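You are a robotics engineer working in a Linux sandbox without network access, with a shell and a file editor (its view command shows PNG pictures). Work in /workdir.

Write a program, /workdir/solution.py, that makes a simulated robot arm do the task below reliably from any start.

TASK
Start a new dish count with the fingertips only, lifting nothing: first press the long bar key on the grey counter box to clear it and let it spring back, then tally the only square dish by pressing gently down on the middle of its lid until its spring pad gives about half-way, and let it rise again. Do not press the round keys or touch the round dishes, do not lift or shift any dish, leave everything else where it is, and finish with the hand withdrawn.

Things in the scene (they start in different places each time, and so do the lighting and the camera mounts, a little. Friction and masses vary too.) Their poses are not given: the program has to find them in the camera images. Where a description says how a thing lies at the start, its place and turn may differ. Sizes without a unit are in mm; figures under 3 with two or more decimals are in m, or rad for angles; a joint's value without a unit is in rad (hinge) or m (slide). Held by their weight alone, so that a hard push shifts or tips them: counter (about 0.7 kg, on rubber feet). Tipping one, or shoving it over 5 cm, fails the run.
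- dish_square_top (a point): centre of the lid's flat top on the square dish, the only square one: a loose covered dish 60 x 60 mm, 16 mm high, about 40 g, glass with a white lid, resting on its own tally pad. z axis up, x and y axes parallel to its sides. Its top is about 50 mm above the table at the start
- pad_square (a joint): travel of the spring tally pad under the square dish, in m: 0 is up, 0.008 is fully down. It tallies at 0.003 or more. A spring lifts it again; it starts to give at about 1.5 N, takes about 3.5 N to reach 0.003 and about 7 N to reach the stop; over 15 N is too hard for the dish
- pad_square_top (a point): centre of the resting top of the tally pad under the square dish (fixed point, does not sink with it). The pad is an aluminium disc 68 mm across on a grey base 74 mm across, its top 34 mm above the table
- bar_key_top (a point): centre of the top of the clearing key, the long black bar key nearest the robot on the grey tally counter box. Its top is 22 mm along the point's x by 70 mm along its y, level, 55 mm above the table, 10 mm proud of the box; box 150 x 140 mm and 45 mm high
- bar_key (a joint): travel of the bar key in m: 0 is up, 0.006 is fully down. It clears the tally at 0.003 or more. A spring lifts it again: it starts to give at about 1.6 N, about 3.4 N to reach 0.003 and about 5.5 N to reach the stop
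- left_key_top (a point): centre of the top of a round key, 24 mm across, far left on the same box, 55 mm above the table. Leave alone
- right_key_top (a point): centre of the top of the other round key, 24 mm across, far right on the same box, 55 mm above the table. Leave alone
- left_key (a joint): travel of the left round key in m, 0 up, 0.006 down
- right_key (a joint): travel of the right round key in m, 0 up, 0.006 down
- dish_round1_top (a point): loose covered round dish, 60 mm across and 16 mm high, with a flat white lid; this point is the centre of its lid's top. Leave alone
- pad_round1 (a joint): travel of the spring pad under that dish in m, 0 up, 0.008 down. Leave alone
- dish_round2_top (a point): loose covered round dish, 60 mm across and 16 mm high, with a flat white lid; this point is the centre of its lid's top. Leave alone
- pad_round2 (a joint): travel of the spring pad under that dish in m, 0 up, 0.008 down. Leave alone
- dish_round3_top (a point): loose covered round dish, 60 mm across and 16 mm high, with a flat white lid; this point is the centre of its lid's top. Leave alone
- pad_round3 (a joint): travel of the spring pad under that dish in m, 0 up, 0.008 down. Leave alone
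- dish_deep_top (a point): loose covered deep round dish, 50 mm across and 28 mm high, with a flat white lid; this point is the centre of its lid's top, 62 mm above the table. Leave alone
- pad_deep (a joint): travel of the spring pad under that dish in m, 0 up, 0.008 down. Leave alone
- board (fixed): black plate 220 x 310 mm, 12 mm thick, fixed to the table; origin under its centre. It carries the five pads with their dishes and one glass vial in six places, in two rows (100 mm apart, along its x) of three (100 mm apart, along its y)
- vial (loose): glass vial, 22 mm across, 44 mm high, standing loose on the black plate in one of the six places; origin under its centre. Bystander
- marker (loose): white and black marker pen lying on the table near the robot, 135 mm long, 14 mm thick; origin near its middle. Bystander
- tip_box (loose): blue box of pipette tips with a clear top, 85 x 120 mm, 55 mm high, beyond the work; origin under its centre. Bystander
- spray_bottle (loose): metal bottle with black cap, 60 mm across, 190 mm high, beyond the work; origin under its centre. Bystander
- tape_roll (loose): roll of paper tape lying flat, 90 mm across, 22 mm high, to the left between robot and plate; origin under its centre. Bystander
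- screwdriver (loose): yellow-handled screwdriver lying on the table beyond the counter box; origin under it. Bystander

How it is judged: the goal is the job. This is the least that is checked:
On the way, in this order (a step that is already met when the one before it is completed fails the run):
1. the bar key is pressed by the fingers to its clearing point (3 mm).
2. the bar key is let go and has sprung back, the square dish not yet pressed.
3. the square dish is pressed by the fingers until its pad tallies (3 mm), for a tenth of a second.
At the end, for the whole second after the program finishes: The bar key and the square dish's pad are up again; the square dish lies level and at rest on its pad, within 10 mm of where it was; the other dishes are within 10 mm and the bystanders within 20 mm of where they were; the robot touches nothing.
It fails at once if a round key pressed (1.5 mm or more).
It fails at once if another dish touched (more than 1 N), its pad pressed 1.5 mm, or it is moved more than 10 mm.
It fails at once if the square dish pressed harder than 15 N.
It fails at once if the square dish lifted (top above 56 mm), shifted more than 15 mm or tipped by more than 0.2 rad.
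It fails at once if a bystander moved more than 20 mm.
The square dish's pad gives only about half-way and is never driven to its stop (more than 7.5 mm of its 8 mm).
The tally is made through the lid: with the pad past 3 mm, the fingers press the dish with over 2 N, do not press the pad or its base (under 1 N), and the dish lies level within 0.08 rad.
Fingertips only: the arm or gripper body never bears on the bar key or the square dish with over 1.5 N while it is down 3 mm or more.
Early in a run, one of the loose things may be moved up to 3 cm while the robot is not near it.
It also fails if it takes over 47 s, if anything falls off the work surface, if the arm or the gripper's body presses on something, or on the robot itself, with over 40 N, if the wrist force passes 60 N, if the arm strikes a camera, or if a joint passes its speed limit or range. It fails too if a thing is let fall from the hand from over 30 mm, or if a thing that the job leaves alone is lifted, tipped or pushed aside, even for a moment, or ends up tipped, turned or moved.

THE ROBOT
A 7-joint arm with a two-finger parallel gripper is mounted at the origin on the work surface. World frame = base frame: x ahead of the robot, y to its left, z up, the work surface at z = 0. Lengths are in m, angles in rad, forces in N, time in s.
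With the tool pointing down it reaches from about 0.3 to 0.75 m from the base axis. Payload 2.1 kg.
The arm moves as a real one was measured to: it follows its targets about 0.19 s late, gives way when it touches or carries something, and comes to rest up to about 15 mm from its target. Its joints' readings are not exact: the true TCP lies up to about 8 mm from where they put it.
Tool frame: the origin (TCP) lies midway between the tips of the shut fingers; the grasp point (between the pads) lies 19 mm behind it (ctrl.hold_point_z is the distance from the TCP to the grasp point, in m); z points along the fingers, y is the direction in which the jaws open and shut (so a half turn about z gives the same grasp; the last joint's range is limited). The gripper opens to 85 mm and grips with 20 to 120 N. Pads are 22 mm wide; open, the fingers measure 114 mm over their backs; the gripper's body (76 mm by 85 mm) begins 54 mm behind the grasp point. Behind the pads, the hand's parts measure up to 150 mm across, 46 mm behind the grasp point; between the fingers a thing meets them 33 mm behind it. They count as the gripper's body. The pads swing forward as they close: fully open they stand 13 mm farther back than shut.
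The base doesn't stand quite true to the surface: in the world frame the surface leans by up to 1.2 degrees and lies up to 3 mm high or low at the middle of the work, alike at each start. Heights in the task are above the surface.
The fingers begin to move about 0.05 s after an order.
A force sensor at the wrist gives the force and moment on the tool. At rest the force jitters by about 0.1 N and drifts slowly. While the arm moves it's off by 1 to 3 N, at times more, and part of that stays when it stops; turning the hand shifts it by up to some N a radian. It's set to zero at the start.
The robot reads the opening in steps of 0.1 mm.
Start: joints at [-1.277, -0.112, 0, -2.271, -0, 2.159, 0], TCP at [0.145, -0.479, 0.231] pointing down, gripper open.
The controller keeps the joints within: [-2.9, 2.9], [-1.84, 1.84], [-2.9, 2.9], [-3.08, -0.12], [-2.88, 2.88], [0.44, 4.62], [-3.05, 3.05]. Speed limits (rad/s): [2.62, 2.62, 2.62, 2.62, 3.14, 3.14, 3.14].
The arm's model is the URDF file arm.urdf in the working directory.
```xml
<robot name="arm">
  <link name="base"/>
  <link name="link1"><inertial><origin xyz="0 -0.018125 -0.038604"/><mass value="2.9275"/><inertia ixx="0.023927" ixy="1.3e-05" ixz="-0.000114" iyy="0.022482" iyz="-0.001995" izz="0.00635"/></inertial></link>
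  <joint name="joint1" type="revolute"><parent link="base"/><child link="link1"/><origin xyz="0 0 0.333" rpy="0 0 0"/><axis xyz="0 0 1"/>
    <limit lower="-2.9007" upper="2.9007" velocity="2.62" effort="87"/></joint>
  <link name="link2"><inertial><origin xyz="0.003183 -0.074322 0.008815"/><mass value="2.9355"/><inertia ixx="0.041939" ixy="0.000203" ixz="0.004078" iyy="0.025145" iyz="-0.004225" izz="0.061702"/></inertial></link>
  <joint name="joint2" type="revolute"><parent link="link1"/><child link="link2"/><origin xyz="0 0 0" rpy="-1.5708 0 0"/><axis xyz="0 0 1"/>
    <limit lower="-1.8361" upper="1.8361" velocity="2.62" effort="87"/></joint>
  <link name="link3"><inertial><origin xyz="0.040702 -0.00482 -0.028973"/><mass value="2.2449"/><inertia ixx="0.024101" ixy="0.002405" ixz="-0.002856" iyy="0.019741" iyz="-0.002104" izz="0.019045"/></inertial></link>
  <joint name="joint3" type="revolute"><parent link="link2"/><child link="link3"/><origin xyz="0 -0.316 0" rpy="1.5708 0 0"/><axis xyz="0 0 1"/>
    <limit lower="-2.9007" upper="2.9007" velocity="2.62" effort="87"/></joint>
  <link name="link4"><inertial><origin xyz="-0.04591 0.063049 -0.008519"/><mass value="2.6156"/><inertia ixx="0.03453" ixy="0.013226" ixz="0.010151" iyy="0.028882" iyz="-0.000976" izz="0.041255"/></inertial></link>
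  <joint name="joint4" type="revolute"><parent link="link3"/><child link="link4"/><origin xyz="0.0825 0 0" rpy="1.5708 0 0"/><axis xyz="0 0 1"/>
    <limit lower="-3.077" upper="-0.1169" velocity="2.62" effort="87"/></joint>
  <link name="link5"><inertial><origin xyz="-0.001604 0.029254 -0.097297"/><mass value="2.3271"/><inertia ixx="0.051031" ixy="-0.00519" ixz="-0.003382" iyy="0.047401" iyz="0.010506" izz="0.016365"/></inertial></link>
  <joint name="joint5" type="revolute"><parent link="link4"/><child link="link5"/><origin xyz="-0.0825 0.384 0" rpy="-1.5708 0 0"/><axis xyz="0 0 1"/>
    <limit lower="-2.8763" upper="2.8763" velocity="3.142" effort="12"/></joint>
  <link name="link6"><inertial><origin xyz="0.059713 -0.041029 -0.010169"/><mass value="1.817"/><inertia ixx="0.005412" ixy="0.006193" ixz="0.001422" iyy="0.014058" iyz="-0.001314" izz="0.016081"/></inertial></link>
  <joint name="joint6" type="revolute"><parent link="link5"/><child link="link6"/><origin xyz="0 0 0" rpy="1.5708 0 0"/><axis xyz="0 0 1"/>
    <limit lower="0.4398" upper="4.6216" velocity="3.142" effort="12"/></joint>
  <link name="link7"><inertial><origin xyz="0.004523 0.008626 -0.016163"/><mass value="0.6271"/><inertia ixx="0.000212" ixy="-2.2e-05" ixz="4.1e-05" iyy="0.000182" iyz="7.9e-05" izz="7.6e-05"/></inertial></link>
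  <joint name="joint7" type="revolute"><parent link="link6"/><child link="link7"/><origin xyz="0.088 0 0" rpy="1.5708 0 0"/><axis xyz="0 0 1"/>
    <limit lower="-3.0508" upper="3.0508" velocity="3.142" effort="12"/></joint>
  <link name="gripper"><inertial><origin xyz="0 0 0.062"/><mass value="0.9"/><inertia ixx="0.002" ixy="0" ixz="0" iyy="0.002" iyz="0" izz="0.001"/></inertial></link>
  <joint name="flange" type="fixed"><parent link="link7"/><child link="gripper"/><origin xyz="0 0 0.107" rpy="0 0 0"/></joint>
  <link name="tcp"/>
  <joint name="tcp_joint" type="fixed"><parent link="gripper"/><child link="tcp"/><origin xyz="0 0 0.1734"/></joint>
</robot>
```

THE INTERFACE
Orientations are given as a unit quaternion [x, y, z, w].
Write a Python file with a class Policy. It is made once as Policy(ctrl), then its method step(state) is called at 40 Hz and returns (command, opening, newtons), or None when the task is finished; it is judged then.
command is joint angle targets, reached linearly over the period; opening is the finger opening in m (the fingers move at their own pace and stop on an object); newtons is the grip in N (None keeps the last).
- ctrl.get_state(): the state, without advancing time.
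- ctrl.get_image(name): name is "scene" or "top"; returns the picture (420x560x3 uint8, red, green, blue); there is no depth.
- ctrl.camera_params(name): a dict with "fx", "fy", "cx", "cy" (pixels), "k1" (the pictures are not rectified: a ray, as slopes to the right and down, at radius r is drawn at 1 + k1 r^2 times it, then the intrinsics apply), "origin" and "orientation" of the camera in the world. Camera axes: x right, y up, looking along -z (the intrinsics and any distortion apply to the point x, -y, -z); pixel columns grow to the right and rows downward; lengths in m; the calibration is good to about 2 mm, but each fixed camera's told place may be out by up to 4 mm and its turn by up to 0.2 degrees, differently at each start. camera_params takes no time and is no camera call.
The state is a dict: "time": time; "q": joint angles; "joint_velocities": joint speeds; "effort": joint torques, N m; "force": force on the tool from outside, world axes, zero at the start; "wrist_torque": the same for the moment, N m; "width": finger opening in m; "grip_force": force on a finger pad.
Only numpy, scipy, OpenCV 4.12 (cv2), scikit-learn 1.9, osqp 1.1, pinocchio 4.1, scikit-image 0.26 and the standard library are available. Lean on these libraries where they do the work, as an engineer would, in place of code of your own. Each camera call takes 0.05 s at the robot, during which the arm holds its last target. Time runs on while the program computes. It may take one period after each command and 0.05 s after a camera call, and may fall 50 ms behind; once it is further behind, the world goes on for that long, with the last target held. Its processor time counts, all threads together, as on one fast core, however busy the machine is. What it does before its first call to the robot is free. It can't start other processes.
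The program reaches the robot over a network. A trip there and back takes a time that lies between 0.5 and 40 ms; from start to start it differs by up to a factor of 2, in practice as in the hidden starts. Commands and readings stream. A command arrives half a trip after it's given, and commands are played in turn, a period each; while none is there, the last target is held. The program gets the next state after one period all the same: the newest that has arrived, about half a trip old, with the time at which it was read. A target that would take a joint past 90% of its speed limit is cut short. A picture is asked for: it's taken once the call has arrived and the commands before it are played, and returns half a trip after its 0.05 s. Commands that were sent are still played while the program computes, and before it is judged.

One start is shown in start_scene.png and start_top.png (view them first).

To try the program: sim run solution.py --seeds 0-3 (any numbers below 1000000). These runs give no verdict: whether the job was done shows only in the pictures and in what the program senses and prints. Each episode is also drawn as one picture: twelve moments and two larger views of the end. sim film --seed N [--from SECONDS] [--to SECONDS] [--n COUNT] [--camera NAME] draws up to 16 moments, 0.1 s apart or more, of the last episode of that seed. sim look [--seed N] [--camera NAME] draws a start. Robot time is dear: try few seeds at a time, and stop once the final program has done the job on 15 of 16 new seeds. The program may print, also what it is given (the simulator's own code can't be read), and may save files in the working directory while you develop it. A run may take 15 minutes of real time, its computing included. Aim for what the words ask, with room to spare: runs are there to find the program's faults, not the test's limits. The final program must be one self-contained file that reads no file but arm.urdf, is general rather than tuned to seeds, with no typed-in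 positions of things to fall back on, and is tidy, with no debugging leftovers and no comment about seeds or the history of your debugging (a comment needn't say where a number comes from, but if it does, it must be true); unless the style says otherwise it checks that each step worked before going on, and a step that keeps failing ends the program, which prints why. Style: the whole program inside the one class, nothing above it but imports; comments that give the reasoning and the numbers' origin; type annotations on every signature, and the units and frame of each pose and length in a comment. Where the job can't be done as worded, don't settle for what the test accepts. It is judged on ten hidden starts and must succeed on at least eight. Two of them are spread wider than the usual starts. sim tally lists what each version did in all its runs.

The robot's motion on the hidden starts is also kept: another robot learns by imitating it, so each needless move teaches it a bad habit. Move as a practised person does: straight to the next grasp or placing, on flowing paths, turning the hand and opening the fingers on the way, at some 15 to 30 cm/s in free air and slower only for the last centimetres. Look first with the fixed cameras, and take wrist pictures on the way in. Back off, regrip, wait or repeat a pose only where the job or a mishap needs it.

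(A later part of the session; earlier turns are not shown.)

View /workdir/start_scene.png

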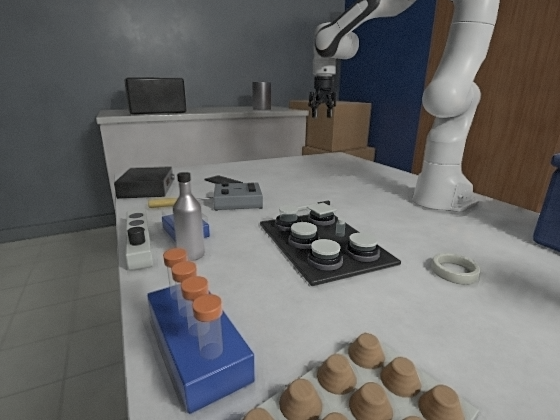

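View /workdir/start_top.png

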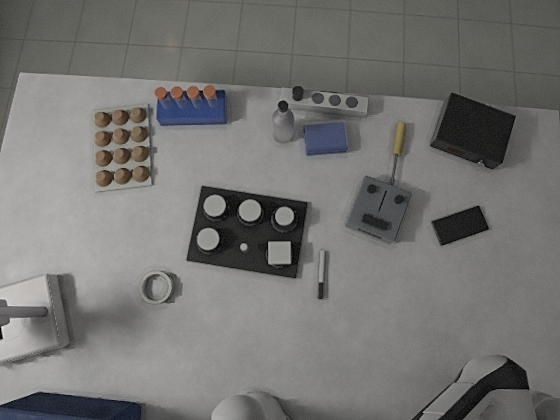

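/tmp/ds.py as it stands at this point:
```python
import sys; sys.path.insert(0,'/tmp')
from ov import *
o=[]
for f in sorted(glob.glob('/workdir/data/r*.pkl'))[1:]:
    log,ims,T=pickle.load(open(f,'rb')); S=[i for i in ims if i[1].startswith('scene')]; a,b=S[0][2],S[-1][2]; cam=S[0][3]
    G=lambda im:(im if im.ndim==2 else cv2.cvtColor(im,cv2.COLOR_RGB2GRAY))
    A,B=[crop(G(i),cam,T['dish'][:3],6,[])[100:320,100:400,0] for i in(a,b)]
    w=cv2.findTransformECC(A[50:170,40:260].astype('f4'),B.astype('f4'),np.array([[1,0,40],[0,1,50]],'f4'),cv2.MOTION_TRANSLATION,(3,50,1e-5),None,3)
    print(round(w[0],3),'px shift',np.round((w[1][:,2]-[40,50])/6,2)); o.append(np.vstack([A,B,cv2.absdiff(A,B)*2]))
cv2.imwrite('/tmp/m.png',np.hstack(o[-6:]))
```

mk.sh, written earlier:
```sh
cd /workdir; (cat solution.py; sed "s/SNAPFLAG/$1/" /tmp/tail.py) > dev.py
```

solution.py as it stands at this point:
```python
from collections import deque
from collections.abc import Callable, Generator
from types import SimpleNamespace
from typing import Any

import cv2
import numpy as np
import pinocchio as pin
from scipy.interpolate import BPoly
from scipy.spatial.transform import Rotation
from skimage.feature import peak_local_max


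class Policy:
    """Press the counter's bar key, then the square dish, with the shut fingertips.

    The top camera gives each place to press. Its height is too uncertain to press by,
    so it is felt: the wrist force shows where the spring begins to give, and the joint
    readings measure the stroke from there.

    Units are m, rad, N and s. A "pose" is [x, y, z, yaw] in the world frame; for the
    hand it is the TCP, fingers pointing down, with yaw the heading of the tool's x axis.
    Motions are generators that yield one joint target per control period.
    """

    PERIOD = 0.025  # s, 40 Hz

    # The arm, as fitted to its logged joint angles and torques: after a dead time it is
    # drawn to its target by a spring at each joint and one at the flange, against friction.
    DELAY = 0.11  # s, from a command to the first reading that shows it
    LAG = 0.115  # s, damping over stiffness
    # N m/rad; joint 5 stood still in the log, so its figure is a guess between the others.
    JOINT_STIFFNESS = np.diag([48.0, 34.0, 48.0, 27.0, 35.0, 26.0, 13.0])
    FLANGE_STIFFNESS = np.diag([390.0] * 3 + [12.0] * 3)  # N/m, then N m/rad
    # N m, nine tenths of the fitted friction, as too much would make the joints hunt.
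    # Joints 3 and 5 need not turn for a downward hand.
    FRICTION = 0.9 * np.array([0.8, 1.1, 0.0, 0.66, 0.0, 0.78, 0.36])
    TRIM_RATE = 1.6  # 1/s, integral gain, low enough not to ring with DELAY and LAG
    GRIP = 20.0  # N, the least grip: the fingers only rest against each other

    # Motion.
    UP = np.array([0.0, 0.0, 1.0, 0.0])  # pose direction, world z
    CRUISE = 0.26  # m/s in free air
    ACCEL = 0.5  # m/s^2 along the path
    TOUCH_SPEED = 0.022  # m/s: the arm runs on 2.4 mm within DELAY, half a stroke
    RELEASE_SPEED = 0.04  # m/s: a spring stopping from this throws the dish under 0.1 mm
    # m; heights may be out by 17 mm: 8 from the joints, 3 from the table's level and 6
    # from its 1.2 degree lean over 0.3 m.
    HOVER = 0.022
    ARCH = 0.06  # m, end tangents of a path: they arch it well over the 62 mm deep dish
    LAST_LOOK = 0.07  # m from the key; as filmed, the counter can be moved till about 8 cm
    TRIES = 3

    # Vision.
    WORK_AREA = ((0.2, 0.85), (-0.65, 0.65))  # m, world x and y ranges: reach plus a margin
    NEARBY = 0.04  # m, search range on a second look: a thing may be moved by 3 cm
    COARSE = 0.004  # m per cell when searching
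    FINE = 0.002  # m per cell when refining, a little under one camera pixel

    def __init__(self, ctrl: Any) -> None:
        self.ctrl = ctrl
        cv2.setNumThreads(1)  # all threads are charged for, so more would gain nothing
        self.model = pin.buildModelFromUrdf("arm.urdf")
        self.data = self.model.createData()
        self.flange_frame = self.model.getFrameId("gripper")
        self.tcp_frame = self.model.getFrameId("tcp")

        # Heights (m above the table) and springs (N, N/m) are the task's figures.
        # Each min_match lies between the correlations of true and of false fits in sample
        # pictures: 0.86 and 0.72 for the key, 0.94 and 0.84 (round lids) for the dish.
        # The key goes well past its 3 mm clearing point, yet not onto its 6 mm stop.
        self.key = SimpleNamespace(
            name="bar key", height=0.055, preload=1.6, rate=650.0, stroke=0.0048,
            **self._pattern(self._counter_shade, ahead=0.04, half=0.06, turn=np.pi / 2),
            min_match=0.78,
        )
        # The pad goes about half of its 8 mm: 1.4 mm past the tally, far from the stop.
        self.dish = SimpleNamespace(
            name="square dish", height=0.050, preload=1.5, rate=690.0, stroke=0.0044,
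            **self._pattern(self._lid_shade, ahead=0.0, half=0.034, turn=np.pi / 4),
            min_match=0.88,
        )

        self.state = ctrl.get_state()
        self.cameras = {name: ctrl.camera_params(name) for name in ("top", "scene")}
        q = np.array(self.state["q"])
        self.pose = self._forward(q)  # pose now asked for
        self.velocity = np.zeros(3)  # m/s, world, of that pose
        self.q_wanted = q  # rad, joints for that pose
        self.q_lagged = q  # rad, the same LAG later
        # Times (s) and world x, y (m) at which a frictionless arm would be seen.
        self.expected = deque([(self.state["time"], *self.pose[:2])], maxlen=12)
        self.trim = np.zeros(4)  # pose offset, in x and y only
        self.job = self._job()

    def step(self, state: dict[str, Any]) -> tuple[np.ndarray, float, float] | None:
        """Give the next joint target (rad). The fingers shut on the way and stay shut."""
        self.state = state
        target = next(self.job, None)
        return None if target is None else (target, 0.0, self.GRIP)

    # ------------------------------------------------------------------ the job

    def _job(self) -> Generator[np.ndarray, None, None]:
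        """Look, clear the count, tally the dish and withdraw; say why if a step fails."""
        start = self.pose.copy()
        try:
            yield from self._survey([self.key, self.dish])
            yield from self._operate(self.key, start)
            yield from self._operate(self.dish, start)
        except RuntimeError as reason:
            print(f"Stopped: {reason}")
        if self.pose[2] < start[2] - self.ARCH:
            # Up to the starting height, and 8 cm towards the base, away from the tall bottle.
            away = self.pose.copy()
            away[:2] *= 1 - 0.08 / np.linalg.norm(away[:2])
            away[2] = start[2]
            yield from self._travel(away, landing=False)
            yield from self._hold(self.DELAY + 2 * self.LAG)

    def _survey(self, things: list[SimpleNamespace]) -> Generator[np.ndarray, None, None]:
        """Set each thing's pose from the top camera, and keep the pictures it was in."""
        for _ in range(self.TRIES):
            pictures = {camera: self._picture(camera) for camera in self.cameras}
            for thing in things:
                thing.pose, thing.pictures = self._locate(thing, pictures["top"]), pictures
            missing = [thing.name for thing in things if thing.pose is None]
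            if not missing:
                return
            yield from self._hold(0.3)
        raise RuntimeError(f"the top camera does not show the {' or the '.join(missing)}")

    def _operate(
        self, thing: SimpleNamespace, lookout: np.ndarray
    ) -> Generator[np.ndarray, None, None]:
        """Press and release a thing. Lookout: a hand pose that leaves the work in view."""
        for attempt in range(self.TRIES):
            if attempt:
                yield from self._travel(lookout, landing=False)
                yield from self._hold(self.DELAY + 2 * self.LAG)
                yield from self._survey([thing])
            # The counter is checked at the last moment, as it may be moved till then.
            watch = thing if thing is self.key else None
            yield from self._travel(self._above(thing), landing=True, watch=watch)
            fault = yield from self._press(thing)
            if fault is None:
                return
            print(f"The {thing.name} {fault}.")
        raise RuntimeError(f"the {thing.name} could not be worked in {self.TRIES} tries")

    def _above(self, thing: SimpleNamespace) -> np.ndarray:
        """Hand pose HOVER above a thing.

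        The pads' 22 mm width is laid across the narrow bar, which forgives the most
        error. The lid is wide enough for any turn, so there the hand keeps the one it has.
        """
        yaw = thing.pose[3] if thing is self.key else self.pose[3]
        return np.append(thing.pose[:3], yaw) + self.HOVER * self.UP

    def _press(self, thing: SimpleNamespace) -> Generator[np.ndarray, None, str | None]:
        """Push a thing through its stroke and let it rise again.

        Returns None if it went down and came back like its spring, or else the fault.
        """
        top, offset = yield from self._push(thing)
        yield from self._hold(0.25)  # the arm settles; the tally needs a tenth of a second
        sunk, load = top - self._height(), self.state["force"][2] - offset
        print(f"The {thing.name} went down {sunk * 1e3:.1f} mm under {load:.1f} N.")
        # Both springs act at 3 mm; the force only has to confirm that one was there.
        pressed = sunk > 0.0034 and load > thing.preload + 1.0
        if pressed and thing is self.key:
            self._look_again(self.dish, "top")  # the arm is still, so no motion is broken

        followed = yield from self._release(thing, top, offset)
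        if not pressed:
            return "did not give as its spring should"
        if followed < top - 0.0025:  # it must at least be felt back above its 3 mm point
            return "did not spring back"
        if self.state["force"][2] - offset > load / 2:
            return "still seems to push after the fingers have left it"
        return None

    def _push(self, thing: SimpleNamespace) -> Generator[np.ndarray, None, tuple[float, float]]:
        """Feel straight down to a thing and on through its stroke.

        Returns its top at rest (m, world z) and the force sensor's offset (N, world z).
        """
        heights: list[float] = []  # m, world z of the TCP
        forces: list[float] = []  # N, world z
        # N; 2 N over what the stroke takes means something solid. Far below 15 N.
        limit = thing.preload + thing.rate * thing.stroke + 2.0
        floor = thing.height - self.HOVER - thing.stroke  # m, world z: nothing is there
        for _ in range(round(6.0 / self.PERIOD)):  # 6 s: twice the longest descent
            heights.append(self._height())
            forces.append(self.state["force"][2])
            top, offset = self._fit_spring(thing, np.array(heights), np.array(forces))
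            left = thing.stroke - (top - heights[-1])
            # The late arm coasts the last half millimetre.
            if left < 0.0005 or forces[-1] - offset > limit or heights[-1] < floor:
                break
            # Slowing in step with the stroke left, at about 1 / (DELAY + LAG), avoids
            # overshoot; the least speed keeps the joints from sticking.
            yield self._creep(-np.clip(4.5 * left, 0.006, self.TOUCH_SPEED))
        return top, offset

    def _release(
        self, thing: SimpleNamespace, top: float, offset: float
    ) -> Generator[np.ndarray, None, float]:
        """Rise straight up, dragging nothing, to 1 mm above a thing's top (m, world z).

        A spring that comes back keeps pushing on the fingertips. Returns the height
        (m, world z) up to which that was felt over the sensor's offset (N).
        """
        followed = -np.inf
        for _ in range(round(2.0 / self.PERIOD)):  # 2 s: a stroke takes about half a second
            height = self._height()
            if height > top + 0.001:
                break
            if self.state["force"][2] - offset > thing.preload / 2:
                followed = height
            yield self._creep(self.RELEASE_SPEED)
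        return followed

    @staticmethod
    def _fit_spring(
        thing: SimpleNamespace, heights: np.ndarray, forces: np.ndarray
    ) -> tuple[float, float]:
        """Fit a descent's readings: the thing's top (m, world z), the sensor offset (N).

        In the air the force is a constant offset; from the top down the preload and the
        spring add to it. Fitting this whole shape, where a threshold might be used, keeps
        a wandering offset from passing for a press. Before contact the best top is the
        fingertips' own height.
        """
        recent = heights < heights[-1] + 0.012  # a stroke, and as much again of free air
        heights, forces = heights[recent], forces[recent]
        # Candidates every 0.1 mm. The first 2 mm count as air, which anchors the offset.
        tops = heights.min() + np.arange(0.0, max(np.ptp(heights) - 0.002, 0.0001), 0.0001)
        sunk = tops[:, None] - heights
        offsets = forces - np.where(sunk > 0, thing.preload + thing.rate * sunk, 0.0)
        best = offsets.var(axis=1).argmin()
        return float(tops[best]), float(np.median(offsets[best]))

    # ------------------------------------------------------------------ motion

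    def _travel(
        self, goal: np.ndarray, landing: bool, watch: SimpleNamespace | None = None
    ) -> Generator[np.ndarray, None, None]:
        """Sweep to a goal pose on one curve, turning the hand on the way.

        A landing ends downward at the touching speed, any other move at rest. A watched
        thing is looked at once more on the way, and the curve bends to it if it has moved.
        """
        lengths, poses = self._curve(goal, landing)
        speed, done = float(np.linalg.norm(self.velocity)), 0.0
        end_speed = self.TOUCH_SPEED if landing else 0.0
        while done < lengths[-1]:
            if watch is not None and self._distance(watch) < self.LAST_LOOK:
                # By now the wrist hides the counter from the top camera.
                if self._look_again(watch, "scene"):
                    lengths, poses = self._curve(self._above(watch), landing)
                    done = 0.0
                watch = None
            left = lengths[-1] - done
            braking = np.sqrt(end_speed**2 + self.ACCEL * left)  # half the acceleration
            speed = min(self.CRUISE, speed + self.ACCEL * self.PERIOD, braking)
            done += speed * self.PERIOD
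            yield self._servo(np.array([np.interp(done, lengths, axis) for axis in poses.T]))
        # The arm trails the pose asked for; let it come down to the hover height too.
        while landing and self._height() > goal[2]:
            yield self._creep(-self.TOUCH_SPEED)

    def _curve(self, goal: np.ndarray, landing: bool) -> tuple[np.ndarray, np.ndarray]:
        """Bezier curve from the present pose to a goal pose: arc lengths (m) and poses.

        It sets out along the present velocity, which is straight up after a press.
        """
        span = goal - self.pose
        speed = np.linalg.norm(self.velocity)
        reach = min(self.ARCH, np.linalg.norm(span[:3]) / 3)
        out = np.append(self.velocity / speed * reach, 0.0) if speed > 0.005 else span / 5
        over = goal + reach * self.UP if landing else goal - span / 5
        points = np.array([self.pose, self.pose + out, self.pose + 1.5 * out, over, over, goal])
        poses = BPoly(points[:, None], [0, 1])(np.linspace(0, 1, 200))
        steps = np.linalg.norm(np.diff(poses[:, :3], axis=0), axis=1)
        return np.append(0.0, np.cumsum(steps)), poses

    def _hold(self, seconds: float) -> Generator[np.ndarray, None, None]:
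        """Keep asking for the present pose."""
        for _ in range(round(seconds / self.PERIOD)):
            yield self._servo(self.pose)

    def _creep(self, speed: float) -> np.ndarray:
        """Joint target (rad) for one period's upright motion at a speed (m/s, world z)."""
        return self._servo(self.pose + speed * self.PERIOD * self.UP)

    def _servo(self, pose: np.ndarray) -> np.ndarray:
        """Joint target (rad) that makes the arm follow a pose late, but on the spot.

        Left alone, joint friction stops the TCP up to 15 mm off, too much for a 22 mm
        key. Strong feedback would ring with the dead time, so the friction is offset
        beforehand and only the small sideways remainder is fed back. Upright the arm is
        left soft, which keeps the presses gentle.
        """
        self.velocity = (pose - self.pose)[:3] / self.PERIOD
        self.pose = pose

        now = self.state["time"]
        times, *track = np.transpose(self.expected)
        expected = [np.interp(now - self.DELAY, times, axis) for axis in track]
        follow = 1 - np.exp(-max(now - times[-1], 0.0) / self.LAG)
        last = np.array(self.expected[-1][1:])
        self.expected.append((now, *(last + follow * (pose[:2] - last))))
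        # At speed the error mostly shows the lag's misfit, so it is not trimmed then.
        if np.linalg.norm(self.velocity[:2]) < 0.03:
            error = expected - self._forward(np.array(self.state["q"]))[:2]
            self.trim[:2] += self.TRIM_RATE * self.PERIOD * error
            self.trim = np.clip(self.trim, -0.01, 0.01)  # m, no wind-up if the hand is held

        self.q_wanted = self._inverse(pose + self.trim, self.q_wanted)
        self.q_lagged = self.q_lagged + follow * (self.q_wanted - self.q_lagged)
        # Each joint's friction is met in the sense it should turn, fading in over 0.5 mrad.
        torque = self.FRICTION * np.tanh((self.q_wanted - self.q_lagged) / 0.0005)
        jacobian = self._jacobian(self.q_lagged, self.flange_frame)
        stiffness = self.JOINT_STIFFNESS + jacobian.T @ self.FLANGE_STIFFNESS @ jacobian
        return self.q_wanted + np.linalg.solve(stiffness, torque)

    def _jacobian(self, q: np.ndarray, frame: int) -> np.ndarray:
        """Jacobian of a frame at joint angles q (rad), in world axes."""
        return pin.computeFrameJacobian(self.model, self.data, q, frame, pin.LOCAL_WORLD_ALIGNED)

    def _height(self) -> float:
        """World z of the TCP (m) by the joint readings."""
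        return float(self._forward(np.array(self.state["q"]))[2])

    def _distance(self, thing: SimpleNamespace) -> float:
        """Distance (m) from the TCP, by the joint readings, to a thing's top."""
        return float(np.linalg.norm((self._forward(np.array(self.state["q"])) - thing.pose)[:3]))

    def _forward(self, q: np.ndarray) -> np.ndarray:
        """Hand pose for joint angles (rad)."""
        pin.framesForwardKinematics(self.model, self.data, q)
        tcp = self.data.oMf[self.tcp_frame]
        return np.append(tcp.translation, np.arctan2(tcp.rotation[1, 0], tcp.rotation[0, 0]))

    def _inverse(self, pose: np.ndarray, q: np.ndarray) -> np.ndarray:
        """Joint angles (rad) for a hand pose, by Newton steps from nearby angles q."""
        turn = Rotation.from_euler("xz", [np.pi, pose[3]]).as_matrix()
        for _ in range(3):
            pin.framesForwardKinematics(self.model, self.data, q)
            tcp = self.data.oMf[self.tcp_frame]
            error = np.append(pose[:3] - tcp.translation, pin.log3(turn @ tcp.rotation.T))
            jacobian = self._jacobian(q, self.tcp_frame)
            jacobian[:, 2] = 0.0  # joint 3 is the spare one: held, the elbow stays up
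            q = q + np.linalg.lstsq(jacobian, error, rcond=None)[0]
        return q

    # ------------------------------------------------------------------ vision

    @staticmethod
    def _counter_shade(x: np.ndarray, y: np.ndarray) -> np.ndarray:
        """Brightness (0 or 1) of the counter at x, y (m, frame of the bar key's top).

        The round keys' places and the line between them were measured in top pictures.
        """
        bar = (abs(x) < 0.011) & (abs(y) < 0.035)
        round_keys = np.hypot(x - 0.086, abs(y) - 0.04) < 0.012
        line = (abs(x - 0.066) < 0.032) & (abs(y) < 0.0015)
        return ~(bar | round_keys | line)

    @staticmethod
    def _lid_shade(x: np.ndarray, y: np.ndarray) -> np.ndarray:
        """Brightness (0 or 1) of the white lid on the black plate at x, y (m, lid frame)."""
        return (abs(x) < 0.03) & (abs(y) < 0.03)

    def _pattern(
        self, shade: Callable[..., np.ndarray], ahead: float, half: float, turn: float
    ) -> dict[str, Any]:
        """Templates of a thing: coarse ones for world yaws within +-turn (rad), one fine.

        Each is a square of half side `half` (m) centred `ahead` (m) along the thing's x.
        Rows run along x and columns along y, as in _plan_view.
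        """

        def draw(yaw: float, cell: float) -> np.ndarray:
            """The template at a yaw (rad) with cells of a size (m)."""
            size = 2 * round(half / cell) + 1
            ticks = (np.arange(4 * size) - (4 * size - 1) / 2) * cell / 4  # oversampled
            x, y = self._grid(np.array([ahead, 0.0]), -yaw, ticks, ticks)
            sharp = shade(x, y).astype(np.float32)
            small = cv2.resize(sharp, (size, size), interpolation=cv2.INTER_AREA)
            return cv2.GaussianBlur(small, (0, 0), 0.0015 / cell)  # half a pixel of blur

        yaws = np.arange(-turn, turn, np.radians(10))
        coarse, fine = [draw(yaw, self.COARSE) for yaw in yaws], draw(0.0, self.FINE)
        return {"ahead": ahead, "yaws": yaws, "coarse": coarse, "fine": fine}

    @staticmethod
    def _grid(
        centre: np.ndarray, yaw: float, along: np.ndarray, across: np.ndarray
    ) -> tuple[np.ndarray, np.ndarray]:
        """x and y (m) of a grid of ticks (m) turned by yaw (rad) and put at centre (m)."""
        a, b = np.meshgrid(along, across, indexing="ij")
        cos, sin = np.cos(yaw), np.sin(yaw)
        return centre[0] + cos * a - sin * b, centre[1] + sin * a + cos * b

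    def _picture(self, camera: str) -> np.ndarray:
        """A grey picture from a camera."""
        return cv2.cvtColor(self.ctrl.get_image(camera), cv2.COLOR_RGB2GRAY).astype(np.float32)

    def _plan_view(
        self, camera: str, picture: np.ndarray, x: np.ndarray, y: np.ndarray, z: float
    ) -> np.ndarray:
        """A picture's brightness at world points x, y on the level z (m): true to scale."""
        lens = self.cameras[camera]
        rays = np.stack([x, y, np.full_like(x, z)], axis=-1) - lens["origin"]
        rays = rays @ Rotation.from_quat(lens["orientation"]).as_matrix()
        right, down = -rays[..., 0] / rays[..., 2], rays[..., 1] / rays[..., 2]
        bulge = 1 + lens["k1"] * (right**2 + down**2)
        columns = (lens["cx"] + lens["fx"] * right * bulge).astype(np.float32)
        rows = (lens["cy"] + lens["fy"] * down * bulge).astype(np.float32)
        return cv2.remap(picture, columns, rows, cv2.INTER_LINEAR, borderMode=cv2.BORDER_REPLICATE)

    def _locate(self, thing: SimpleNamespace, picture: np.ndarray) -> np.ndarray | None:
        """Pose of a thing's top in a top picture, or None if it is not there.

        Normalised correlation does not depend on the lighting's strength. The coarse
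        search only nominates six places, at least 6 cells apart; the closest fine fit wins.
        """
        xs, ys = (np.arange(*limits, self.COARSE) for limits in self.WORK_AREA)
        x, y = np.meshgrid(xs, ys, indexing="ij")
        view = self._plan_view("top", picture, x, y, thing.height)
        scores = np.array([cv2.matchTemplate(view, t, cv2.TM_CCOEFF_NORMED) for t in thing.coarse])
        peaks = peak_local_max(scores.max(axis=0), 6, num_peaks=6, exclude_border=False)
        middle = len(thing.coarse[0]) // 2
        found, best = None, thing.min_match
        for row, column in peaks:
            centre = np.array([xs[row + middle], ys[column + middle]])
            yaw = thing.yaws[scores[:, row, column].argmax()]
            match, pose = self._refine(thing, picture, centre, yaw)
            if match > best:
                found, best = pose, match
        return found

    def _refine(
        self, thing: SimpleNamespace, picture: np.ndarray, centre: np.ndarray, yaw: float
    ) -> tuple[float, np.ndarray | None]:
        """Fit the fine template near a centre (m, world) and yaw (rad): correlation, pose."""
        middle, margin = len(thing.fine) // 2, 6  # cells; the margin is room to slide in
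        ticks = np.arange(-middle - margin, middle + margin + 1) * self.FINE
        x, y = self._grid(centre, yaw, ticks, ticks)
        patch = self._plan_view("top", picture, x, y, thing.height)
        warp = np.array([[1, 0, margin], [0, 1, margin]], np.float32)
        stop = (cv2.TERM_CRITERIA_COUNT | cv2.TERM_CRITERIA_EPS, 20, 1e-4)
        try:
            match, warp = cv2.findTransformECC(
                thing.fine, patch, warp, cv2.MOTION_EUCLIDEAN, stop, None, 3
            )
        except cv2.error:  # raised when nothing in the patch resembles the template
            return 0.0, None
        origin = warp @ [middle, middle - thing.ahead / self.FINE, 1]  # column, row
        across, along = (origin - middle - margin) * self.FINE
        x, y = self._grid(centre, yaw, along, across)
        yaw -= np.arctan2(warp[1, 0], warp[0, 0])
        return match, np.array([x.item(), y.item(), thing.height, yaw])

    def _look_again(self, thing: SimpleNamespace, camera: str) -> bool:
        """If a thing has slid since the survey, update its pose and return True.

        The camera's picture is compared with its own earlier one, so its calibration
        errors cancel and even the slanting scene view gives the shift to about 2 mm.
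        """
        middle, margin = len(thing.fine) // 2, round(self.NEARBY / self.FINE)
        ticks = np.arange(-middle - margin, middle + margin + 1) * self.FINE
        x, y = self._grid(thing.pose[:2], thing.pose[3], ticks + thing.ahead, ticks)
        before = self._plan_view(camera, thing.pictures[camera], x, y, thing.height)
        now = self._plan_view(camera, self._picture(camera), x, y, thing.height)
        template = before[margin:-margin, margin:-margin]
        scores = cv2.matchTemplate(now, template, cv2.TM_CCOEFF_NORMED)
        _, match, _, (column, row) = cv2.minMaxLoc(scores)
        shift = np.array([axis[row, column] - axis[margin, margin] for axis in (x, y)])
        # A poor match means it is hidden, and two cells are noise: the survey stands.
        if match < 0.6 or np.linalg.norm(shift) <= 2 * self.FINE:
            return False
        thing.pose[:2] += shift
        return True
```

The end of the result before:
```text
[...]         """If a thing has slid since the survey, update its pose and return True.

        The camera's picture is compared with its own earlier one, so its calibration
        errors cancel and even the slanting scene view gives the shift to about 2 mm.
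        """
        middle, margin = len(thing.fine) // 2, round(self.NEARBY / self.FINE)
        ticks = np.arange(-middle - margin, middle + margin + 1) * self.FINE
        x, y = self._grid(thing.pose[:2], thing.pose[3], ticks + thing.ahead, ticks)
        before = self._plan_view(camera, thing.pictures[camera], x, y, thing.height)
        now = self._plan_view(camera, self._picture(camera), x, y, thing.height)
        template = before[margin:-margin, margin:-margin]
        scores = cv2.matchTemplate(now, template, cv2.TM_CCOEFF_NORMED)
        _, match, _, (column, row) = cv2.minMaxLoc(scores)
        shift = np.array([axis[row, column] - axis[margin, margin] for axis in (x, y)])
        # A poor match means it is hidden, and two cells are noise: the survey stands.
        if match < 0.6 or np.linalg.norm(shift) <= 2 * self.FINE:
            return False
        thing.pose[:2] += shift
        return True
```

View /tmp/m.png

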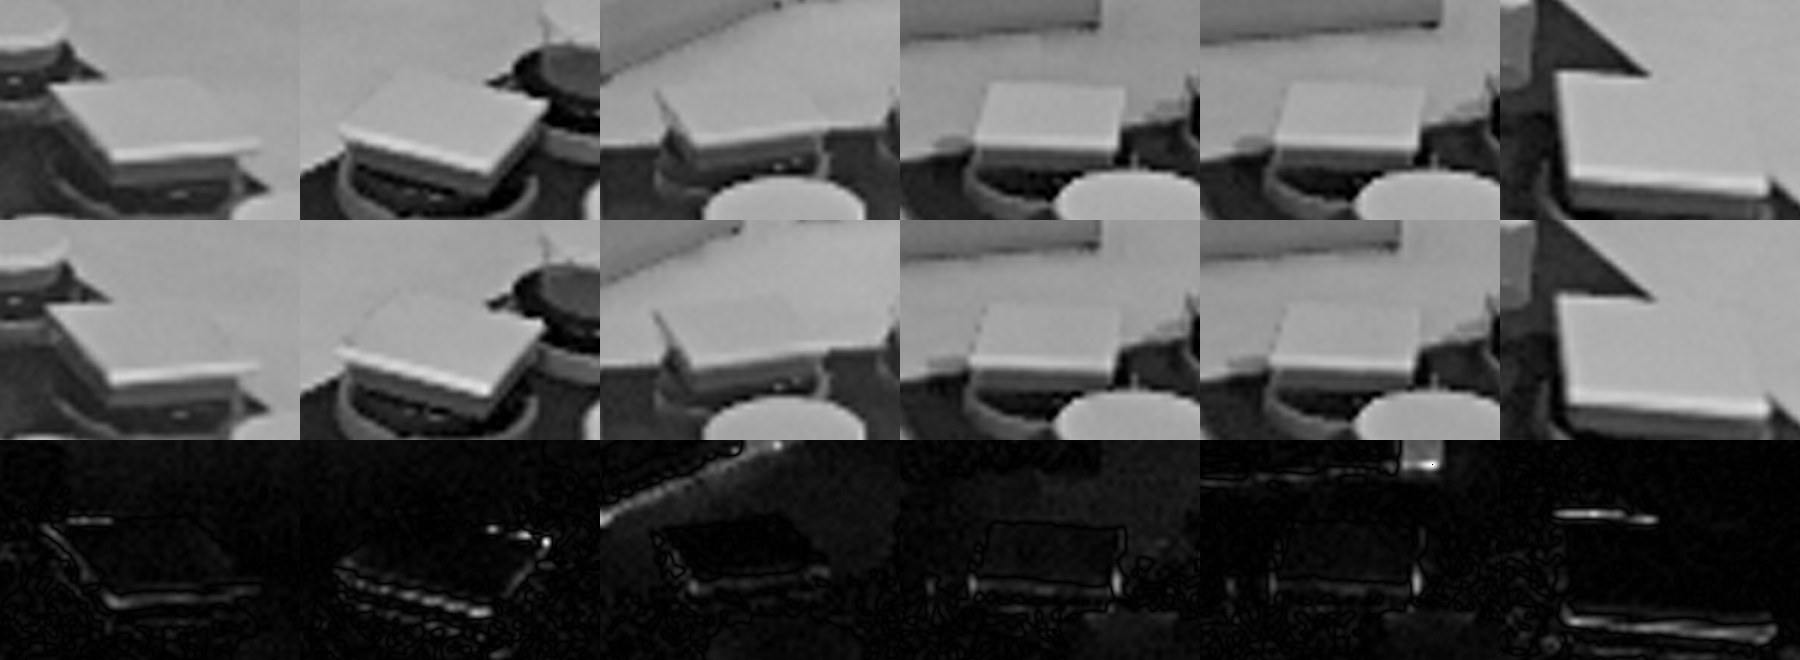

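```bash
cd /workdir; cp solution.py /tmp/sol_before.py; cat > /tmp/dr.py <<'E'
import sys,glob,pickle,numpy as np
sys.path.insert(0,'/workdir')
from solution import Policy
np.set_printoptions(precision=2,suppress=True,linewidth=200,floatmode='fixed')
class C:
    def get_state(s): return dict(time=0,q=np.array([-1.277,-.112,0,-2.271,0,2.159,0]))
    def camera_params(s,n): return None
P=Policy(C())
for f in sorted(glob.glob('/workdir/data/r*.pkl'))[-int(sys.argv[1]):]:
    log,ims,T=pickle.load(open(f,'rb')); L=[l for l in log if l['tag']=='square dish']; f0=np.median([l['force'][2] for l in L[10:25]])
    c=[l for l in L[10:] if l['force'][2]-f0>.9]; r=T['dish'][:2]/np.linalg.norm(T['dish'][:2]); q=c[0]['q']
    J=P._jacobian(q,P.flange_frame);Jt=P._jacobian(q,P.tcp_frame);K=P.JOINT_STIFFNESS+J.T@P.FLANGE_STIFFNESS@J; Cc=Jt[:3]@np.linalg.solve(K,Jt[2])
    print(f"r={np.linalg.norm(T['dish'][:2]):.2f} pred {Cc[:2]@r*4.4e3:.2f}",np.array([(l['pos']-c[0]['pos'])[:2]@r*1e3 for l in c[::5]+c[-1:]]),'trim',np.array([c[0]['trim'][:2]@r,c[-1]['trim'][:2]@r])*1e3)
    if len(sys.argv)>2:
      for l in c[::6]: print('    ',(l['q']-q)*1e3,(l['cmd']-c[0]['cmd'])*1e3)
E
python3 /tmp/dr.py 8; python3 /tmp/dr.py 2 v
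```

```text
r=0.44 pred 4.40 [0.00 0.42 0.94 1.27 1.45 1.59 1.60 1.59 1.58 1.55 1.44 1.44] trim [ 2.38 -1.26]
r=0.58 pred 3.72 [0.00 0.29 0.67 0.91 1.09 1.25 1.33 1.28 1.30 1.35 1.33 1.21 1.21] trim [ 2.99 -0.41]
r=0.47 pred 4.23 [0.00 0.43 0.93 1.23 1.43 1.61 1.74 1.76 1.77 1.76 1.71 1.68] trim [ 2.60 -0.56]
r=0.54 pred 3.89 [0.00 0.36 0.75 0.98 1.13 1.32 1.45 1.45 1.47 1.47 1.44 1.42] trim [3.09 0.28]
r=0.61 pred 3.61 [0.00 0.41 0.75 0.95 1.11 1.25 1.24 1.20 1.20 1.25 1.27 1.16 1.16] trim [ 2.55 -1.15]
r=0.58 pred 3.75 [0.00 0.36 0.69 0.91 1.08 1.23 1.39 1.49 1.49 1.50 1.54 1.56 1.50] trim [3.36 0.29]
r=0.58 pred 3.75 [0.00 0.33 0.71 0.94 1.11 1.25 1.40 1.43 1.42 1.45 1.42 1.39] trim [ 2.45 -0.30]
r=0.58 pred 3.72 [0.00 0.28 0.68 0.92 1.08 1.27 1.41 1.52 1.53 1.58 1.63 1.57] trim [3.19 0.70]
r=0.58 pred 3.75 [0.00 0.33 0.71 0.94 1.11 1.25 1.40 1.43 1.42 1.45 1.42 1.39] trim [ 2.45 -0.30]
     [0.00 0.00 0.00 0.00 0.00 0.00 0.00] [0.00 0.00 0.00 0.00 0.00 0.00 0.00]
     [-0.00  2.71 -0.03  0.01 -0.01  4.20  0.01] [ 0.44  3.86 -0.01 -1.75  0.00  5.63  0.45]
     [-0.01  4.03 -0.01 -0.01  0.01  6.95  0.02] [ 0.87  5.99 -0.01 -5.19  0.00 11.20  0.88]
     [-0.01  6.34 -0.01  0.01 -0.02 10.11  0.02] [ 1.28  7.50 -0.00 -7.56  0.01 15.08  1.28]
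     [-0.02  8.25  0.03  0.01  0.00 12.74  0.03] [ 1.69  8.07  0.01 -9.55  0.01 17.65  1.69]
     [-0.01  9.04 -0.00 -0.00  0.01 14.14  0.05] [  2.11  -1.09   0.01 -17.36   0.01  16.71   2.10]
     [ 0.01  9.19  0.00 -0.11  0.02 14.67  0.04] [  2.52 -10.93   0.02 -24.53   0.01  12.85   2.50]
     [-0.01  9.20  0.00 -0.15  0.02 14.66  0.05] [  2.97 -30.12   0.00 -20.60   0.00 -36.39   2.96]
     [-0.02  7.55 -0.03 -0.15 -0.01 13.08  0.05] [  3.40 -43.30  -0.00 -22.08  -0.00 -48.02   3.40]
     [ 0.04  0.92 -0.00 -0.16  0.02  6.18  0.05] [  3.79 -56.22   0.02 -23.07  -0.00 -59.87   3.77]
r=0.58 pred 3.72 [0.00 0.28 0.68 0.92 1.08 1.27 1.41 1.52 1.53 1.58 1.63 1.57] trim [3.19 0.70]
     [0.00 0.00 0.00 0.00 0.00 0.00 0.00] [0.00 0.00 0.00 0.00 0.00 0.00 0.00]
     [ 0.01  2.91 -0.01  0.00  0.02  4.33  0.01] [ 0.61  3.76 -0.00 -1.54  0.00  5.31  0.61]
     [-0.00  4.15 -0.01 -0.01  0.01  7.04  0.01] [ 1.20  5.34  0.01 -5.63  0.01 10.97  1.19]
     [ 0.06  6.29  0.04  0.01  0.05 10.03  0.01] [ 1.73  6.34  0.04 -8.74  0.02 15.06  1.69]
     [ 0.24  8.12 -0.01  0.01  0.05 12.69 -0.01] [  2.13   6.78   0.16 -11.02   0.06  17.76   1.96]
     [ 0.44  8.93  0.00 -0.02  0.01 14.24  0.01] [  2.34  -1.42   0.36 -18.33   0.13  16.93   1.95]
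     [ 0.60  9.11  0.02 -0.01  0.03 14.78  0.01] [  2.47 -11.78   0.58 -26.00   0.20  12.90   1.83]
     [ 0.63  9.08  0.00  0.01 -0.00 14.75  0.03] [  2.78 -31.30   0.68 -22.79   0.23 -35.73   2.02]
     [ 0.84  7.60 -0.02 -0.03  0.01 13.57  0.01] [  2.99 -44.42   0.83 -24.50   0.28 -47.07   2.05]
     [ 1.34  1.17 -0.01  0.02  0.03  6.75  0.00] [  2.61 -57.37   1.31 -25.87   0.43 -58.56   1.14]
```

```bash
cd /workdir; cat > /tmp/ed5.py <<'E'
s=open('solution.py').read()
def between(a,b,new):
    global s
    i=s.index(a); j=s.index(b,i) if b else len(s); s=s[:i]+new+s[j:]
def rep(a,b):
    global s
    assert s.count(a)==1,a; s=s.replace(a,b)
rep("        self.job = self._job()","        self.load = 0.0  # N, world z, with which a spring should be pushing on the tips\n        self.job = self._job()")
rep("            left = thing.stroke - (top - heights[-1])\n","            self.load = float(self._spring_force(thing, top - heights[-1]))\n            left = thing.stroke - (top - heights[-1])\n")
rep("            if height > top + 0.001:","            self.load = float(self._spring_force(thing, top - height))\n            if height > top + 0.001:")
between("    @staticmethod\n    def _fit_spring(","    ) -> tuple[float, float]:\n        \"\"\"Fit a descent",'''    @staticmethod
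    def _spring_force(thing: SimpleNamespace, sunk: float | np.ndarray) -> np.ndarray:
        """Force (N) of a thing's spring with the tips a depth (m) below its resting top."""
        return np.where(sunk > 0, thing.preload + thing.rate * sunk, 0.0)

    def _fit_spring(
        self, thing: SimpleNamespace, heights: np.ndarray, forces: np.ndarray
''')
between("        sunk = tops[:, None]","        best = offsets","        offsets = forces - self._spring_force(thing, tops[:, None] - heights)\n")
between("        self.q_wanted = self._inverse(pose + self.trim","    def _jacobian",'''        # An upward load also bends the arm outward, which would drag the dish along.
        flange = self._jacobian(self.q_lagged, self.flange_frame)
        tcp = self._jacobian(self.q_lagged, self.tcp_frame)
        stiffness = self.JOINT_STIFFNESS + flange.T @ self.FLANGE_STIFFNESS @ flange
        bend = np.append(tcp[:2] @ np.linalg.solve(stiffness, tcp[2] * self.load), [0.0, 0.0])

        self.q_wanted = self._inverse(pose + self.trim - bend, self.q_wanted)
        self.q_lagged = self.q_lagged + follow * (self.q_wanted - self.q_lagged)
        # Each joint's friction is met in the sense it should turn, fading in over 0.5 mrad.
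        torque = self.FRICTION * np.tanh((self.q_wanted - self.q_lagged) / 0.0005)
        return self.q_wanted + np.linalg.solve(stiffness, torque)

''')
rep("# a stroke, and as much again of free air","# m: a stroke, and more than that of free air")
open('solution.py','w').write(s)
E
python3 /tmp/ed5.py; sh /tmp/mk.sh False; sim run dev.py --seeds 7-9 | grep -v drawn; python3 /tmp/dr.py 3; python3 /tmp/ds.py | tail -3
```

```text
seed 7: ran (14.1 s)
  peaks (forces smoothed over 0.04 s; joint_speed as a share of its limit): {'wrist_N': 4.31, 'joint_speed': 0.25}
  printed:
      t=2.15 bar key [ 0.482 -0.27   0.055  0.182] shift [0. 0.] 1.0 (20, 20)
    The bar key went down 4.6 mm under 4.3 N.
      t=4.44 square dish [0.459 0.305 0.05  0.561] shift [0. 0.] 1.0 (20, 20)
    The square dish went down 4.2 mm under 4.3 N.
seed 8: ran (13.32 s)
  peaks (forces smoothed over 0.04 s; joint_speed as a share of its limit): {'wrist_N': 4.7, 'joint_speed': 0.25}
  printed:
      t=1.85 bar key [ 0.358 -0.259  0.055 -0.227] shift [ 9.  12.3] 0.96 (27, 23)
    The bar key went down 4.8 mm under 4.5 N.
      t=4.24 square dish [ 0.523  0.175  0.05  -0.105] shift [0. 0.] 1.0 (20, 20)
    The square dish went down 4.1 mm under 4.3 N.
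seed 9: ran (13.79 s)
  peaks (forces smoothed over 0.04 s; joint_speed as a share of its limit): {'wrist_N': 4.45, 'joint_speed': 0.25}
  printed:
      t=2.19 bar key [ 0.501 -0.285  0.055  0.108] shift [-7.9 17.2] 0.93 (29, 17)
    The bar key went down 4.6 mm under 4.5 N.
      t=4.51 square dish [ 0.53   0.215  0.05  -0.126] shift [0. 0.] 1.0 (20, 20)
    The square dish went down 4.2 mm under 4.4 N.
3 run
r=0.55 pred 3.85 [0.00 0.43 0.62 0.59 0.59 0.56 0.54 0.54 0.54 0.54 0.52 0.35 0.23] trim [2.65 1.64]
r=0.57 pred 3.77 [0.00 0.30 0.38 0.35 0.35 0.32 0.32 0.30 0.29 0.27 0.33 0.24 0.20] trim [2.58 1.84]
r=0.55 pred 3.86 [0.00 0.31 0.40 0.38 0.34 0.33 0.31 0.30 0.27 0.29 0.32 0.14 0.14] trim [2.67 1.64]
0.997 px shift [0.08 0.05]
0.998 px shift [0.04 0.04]
0.999 px shift [0.01 0.02]
```

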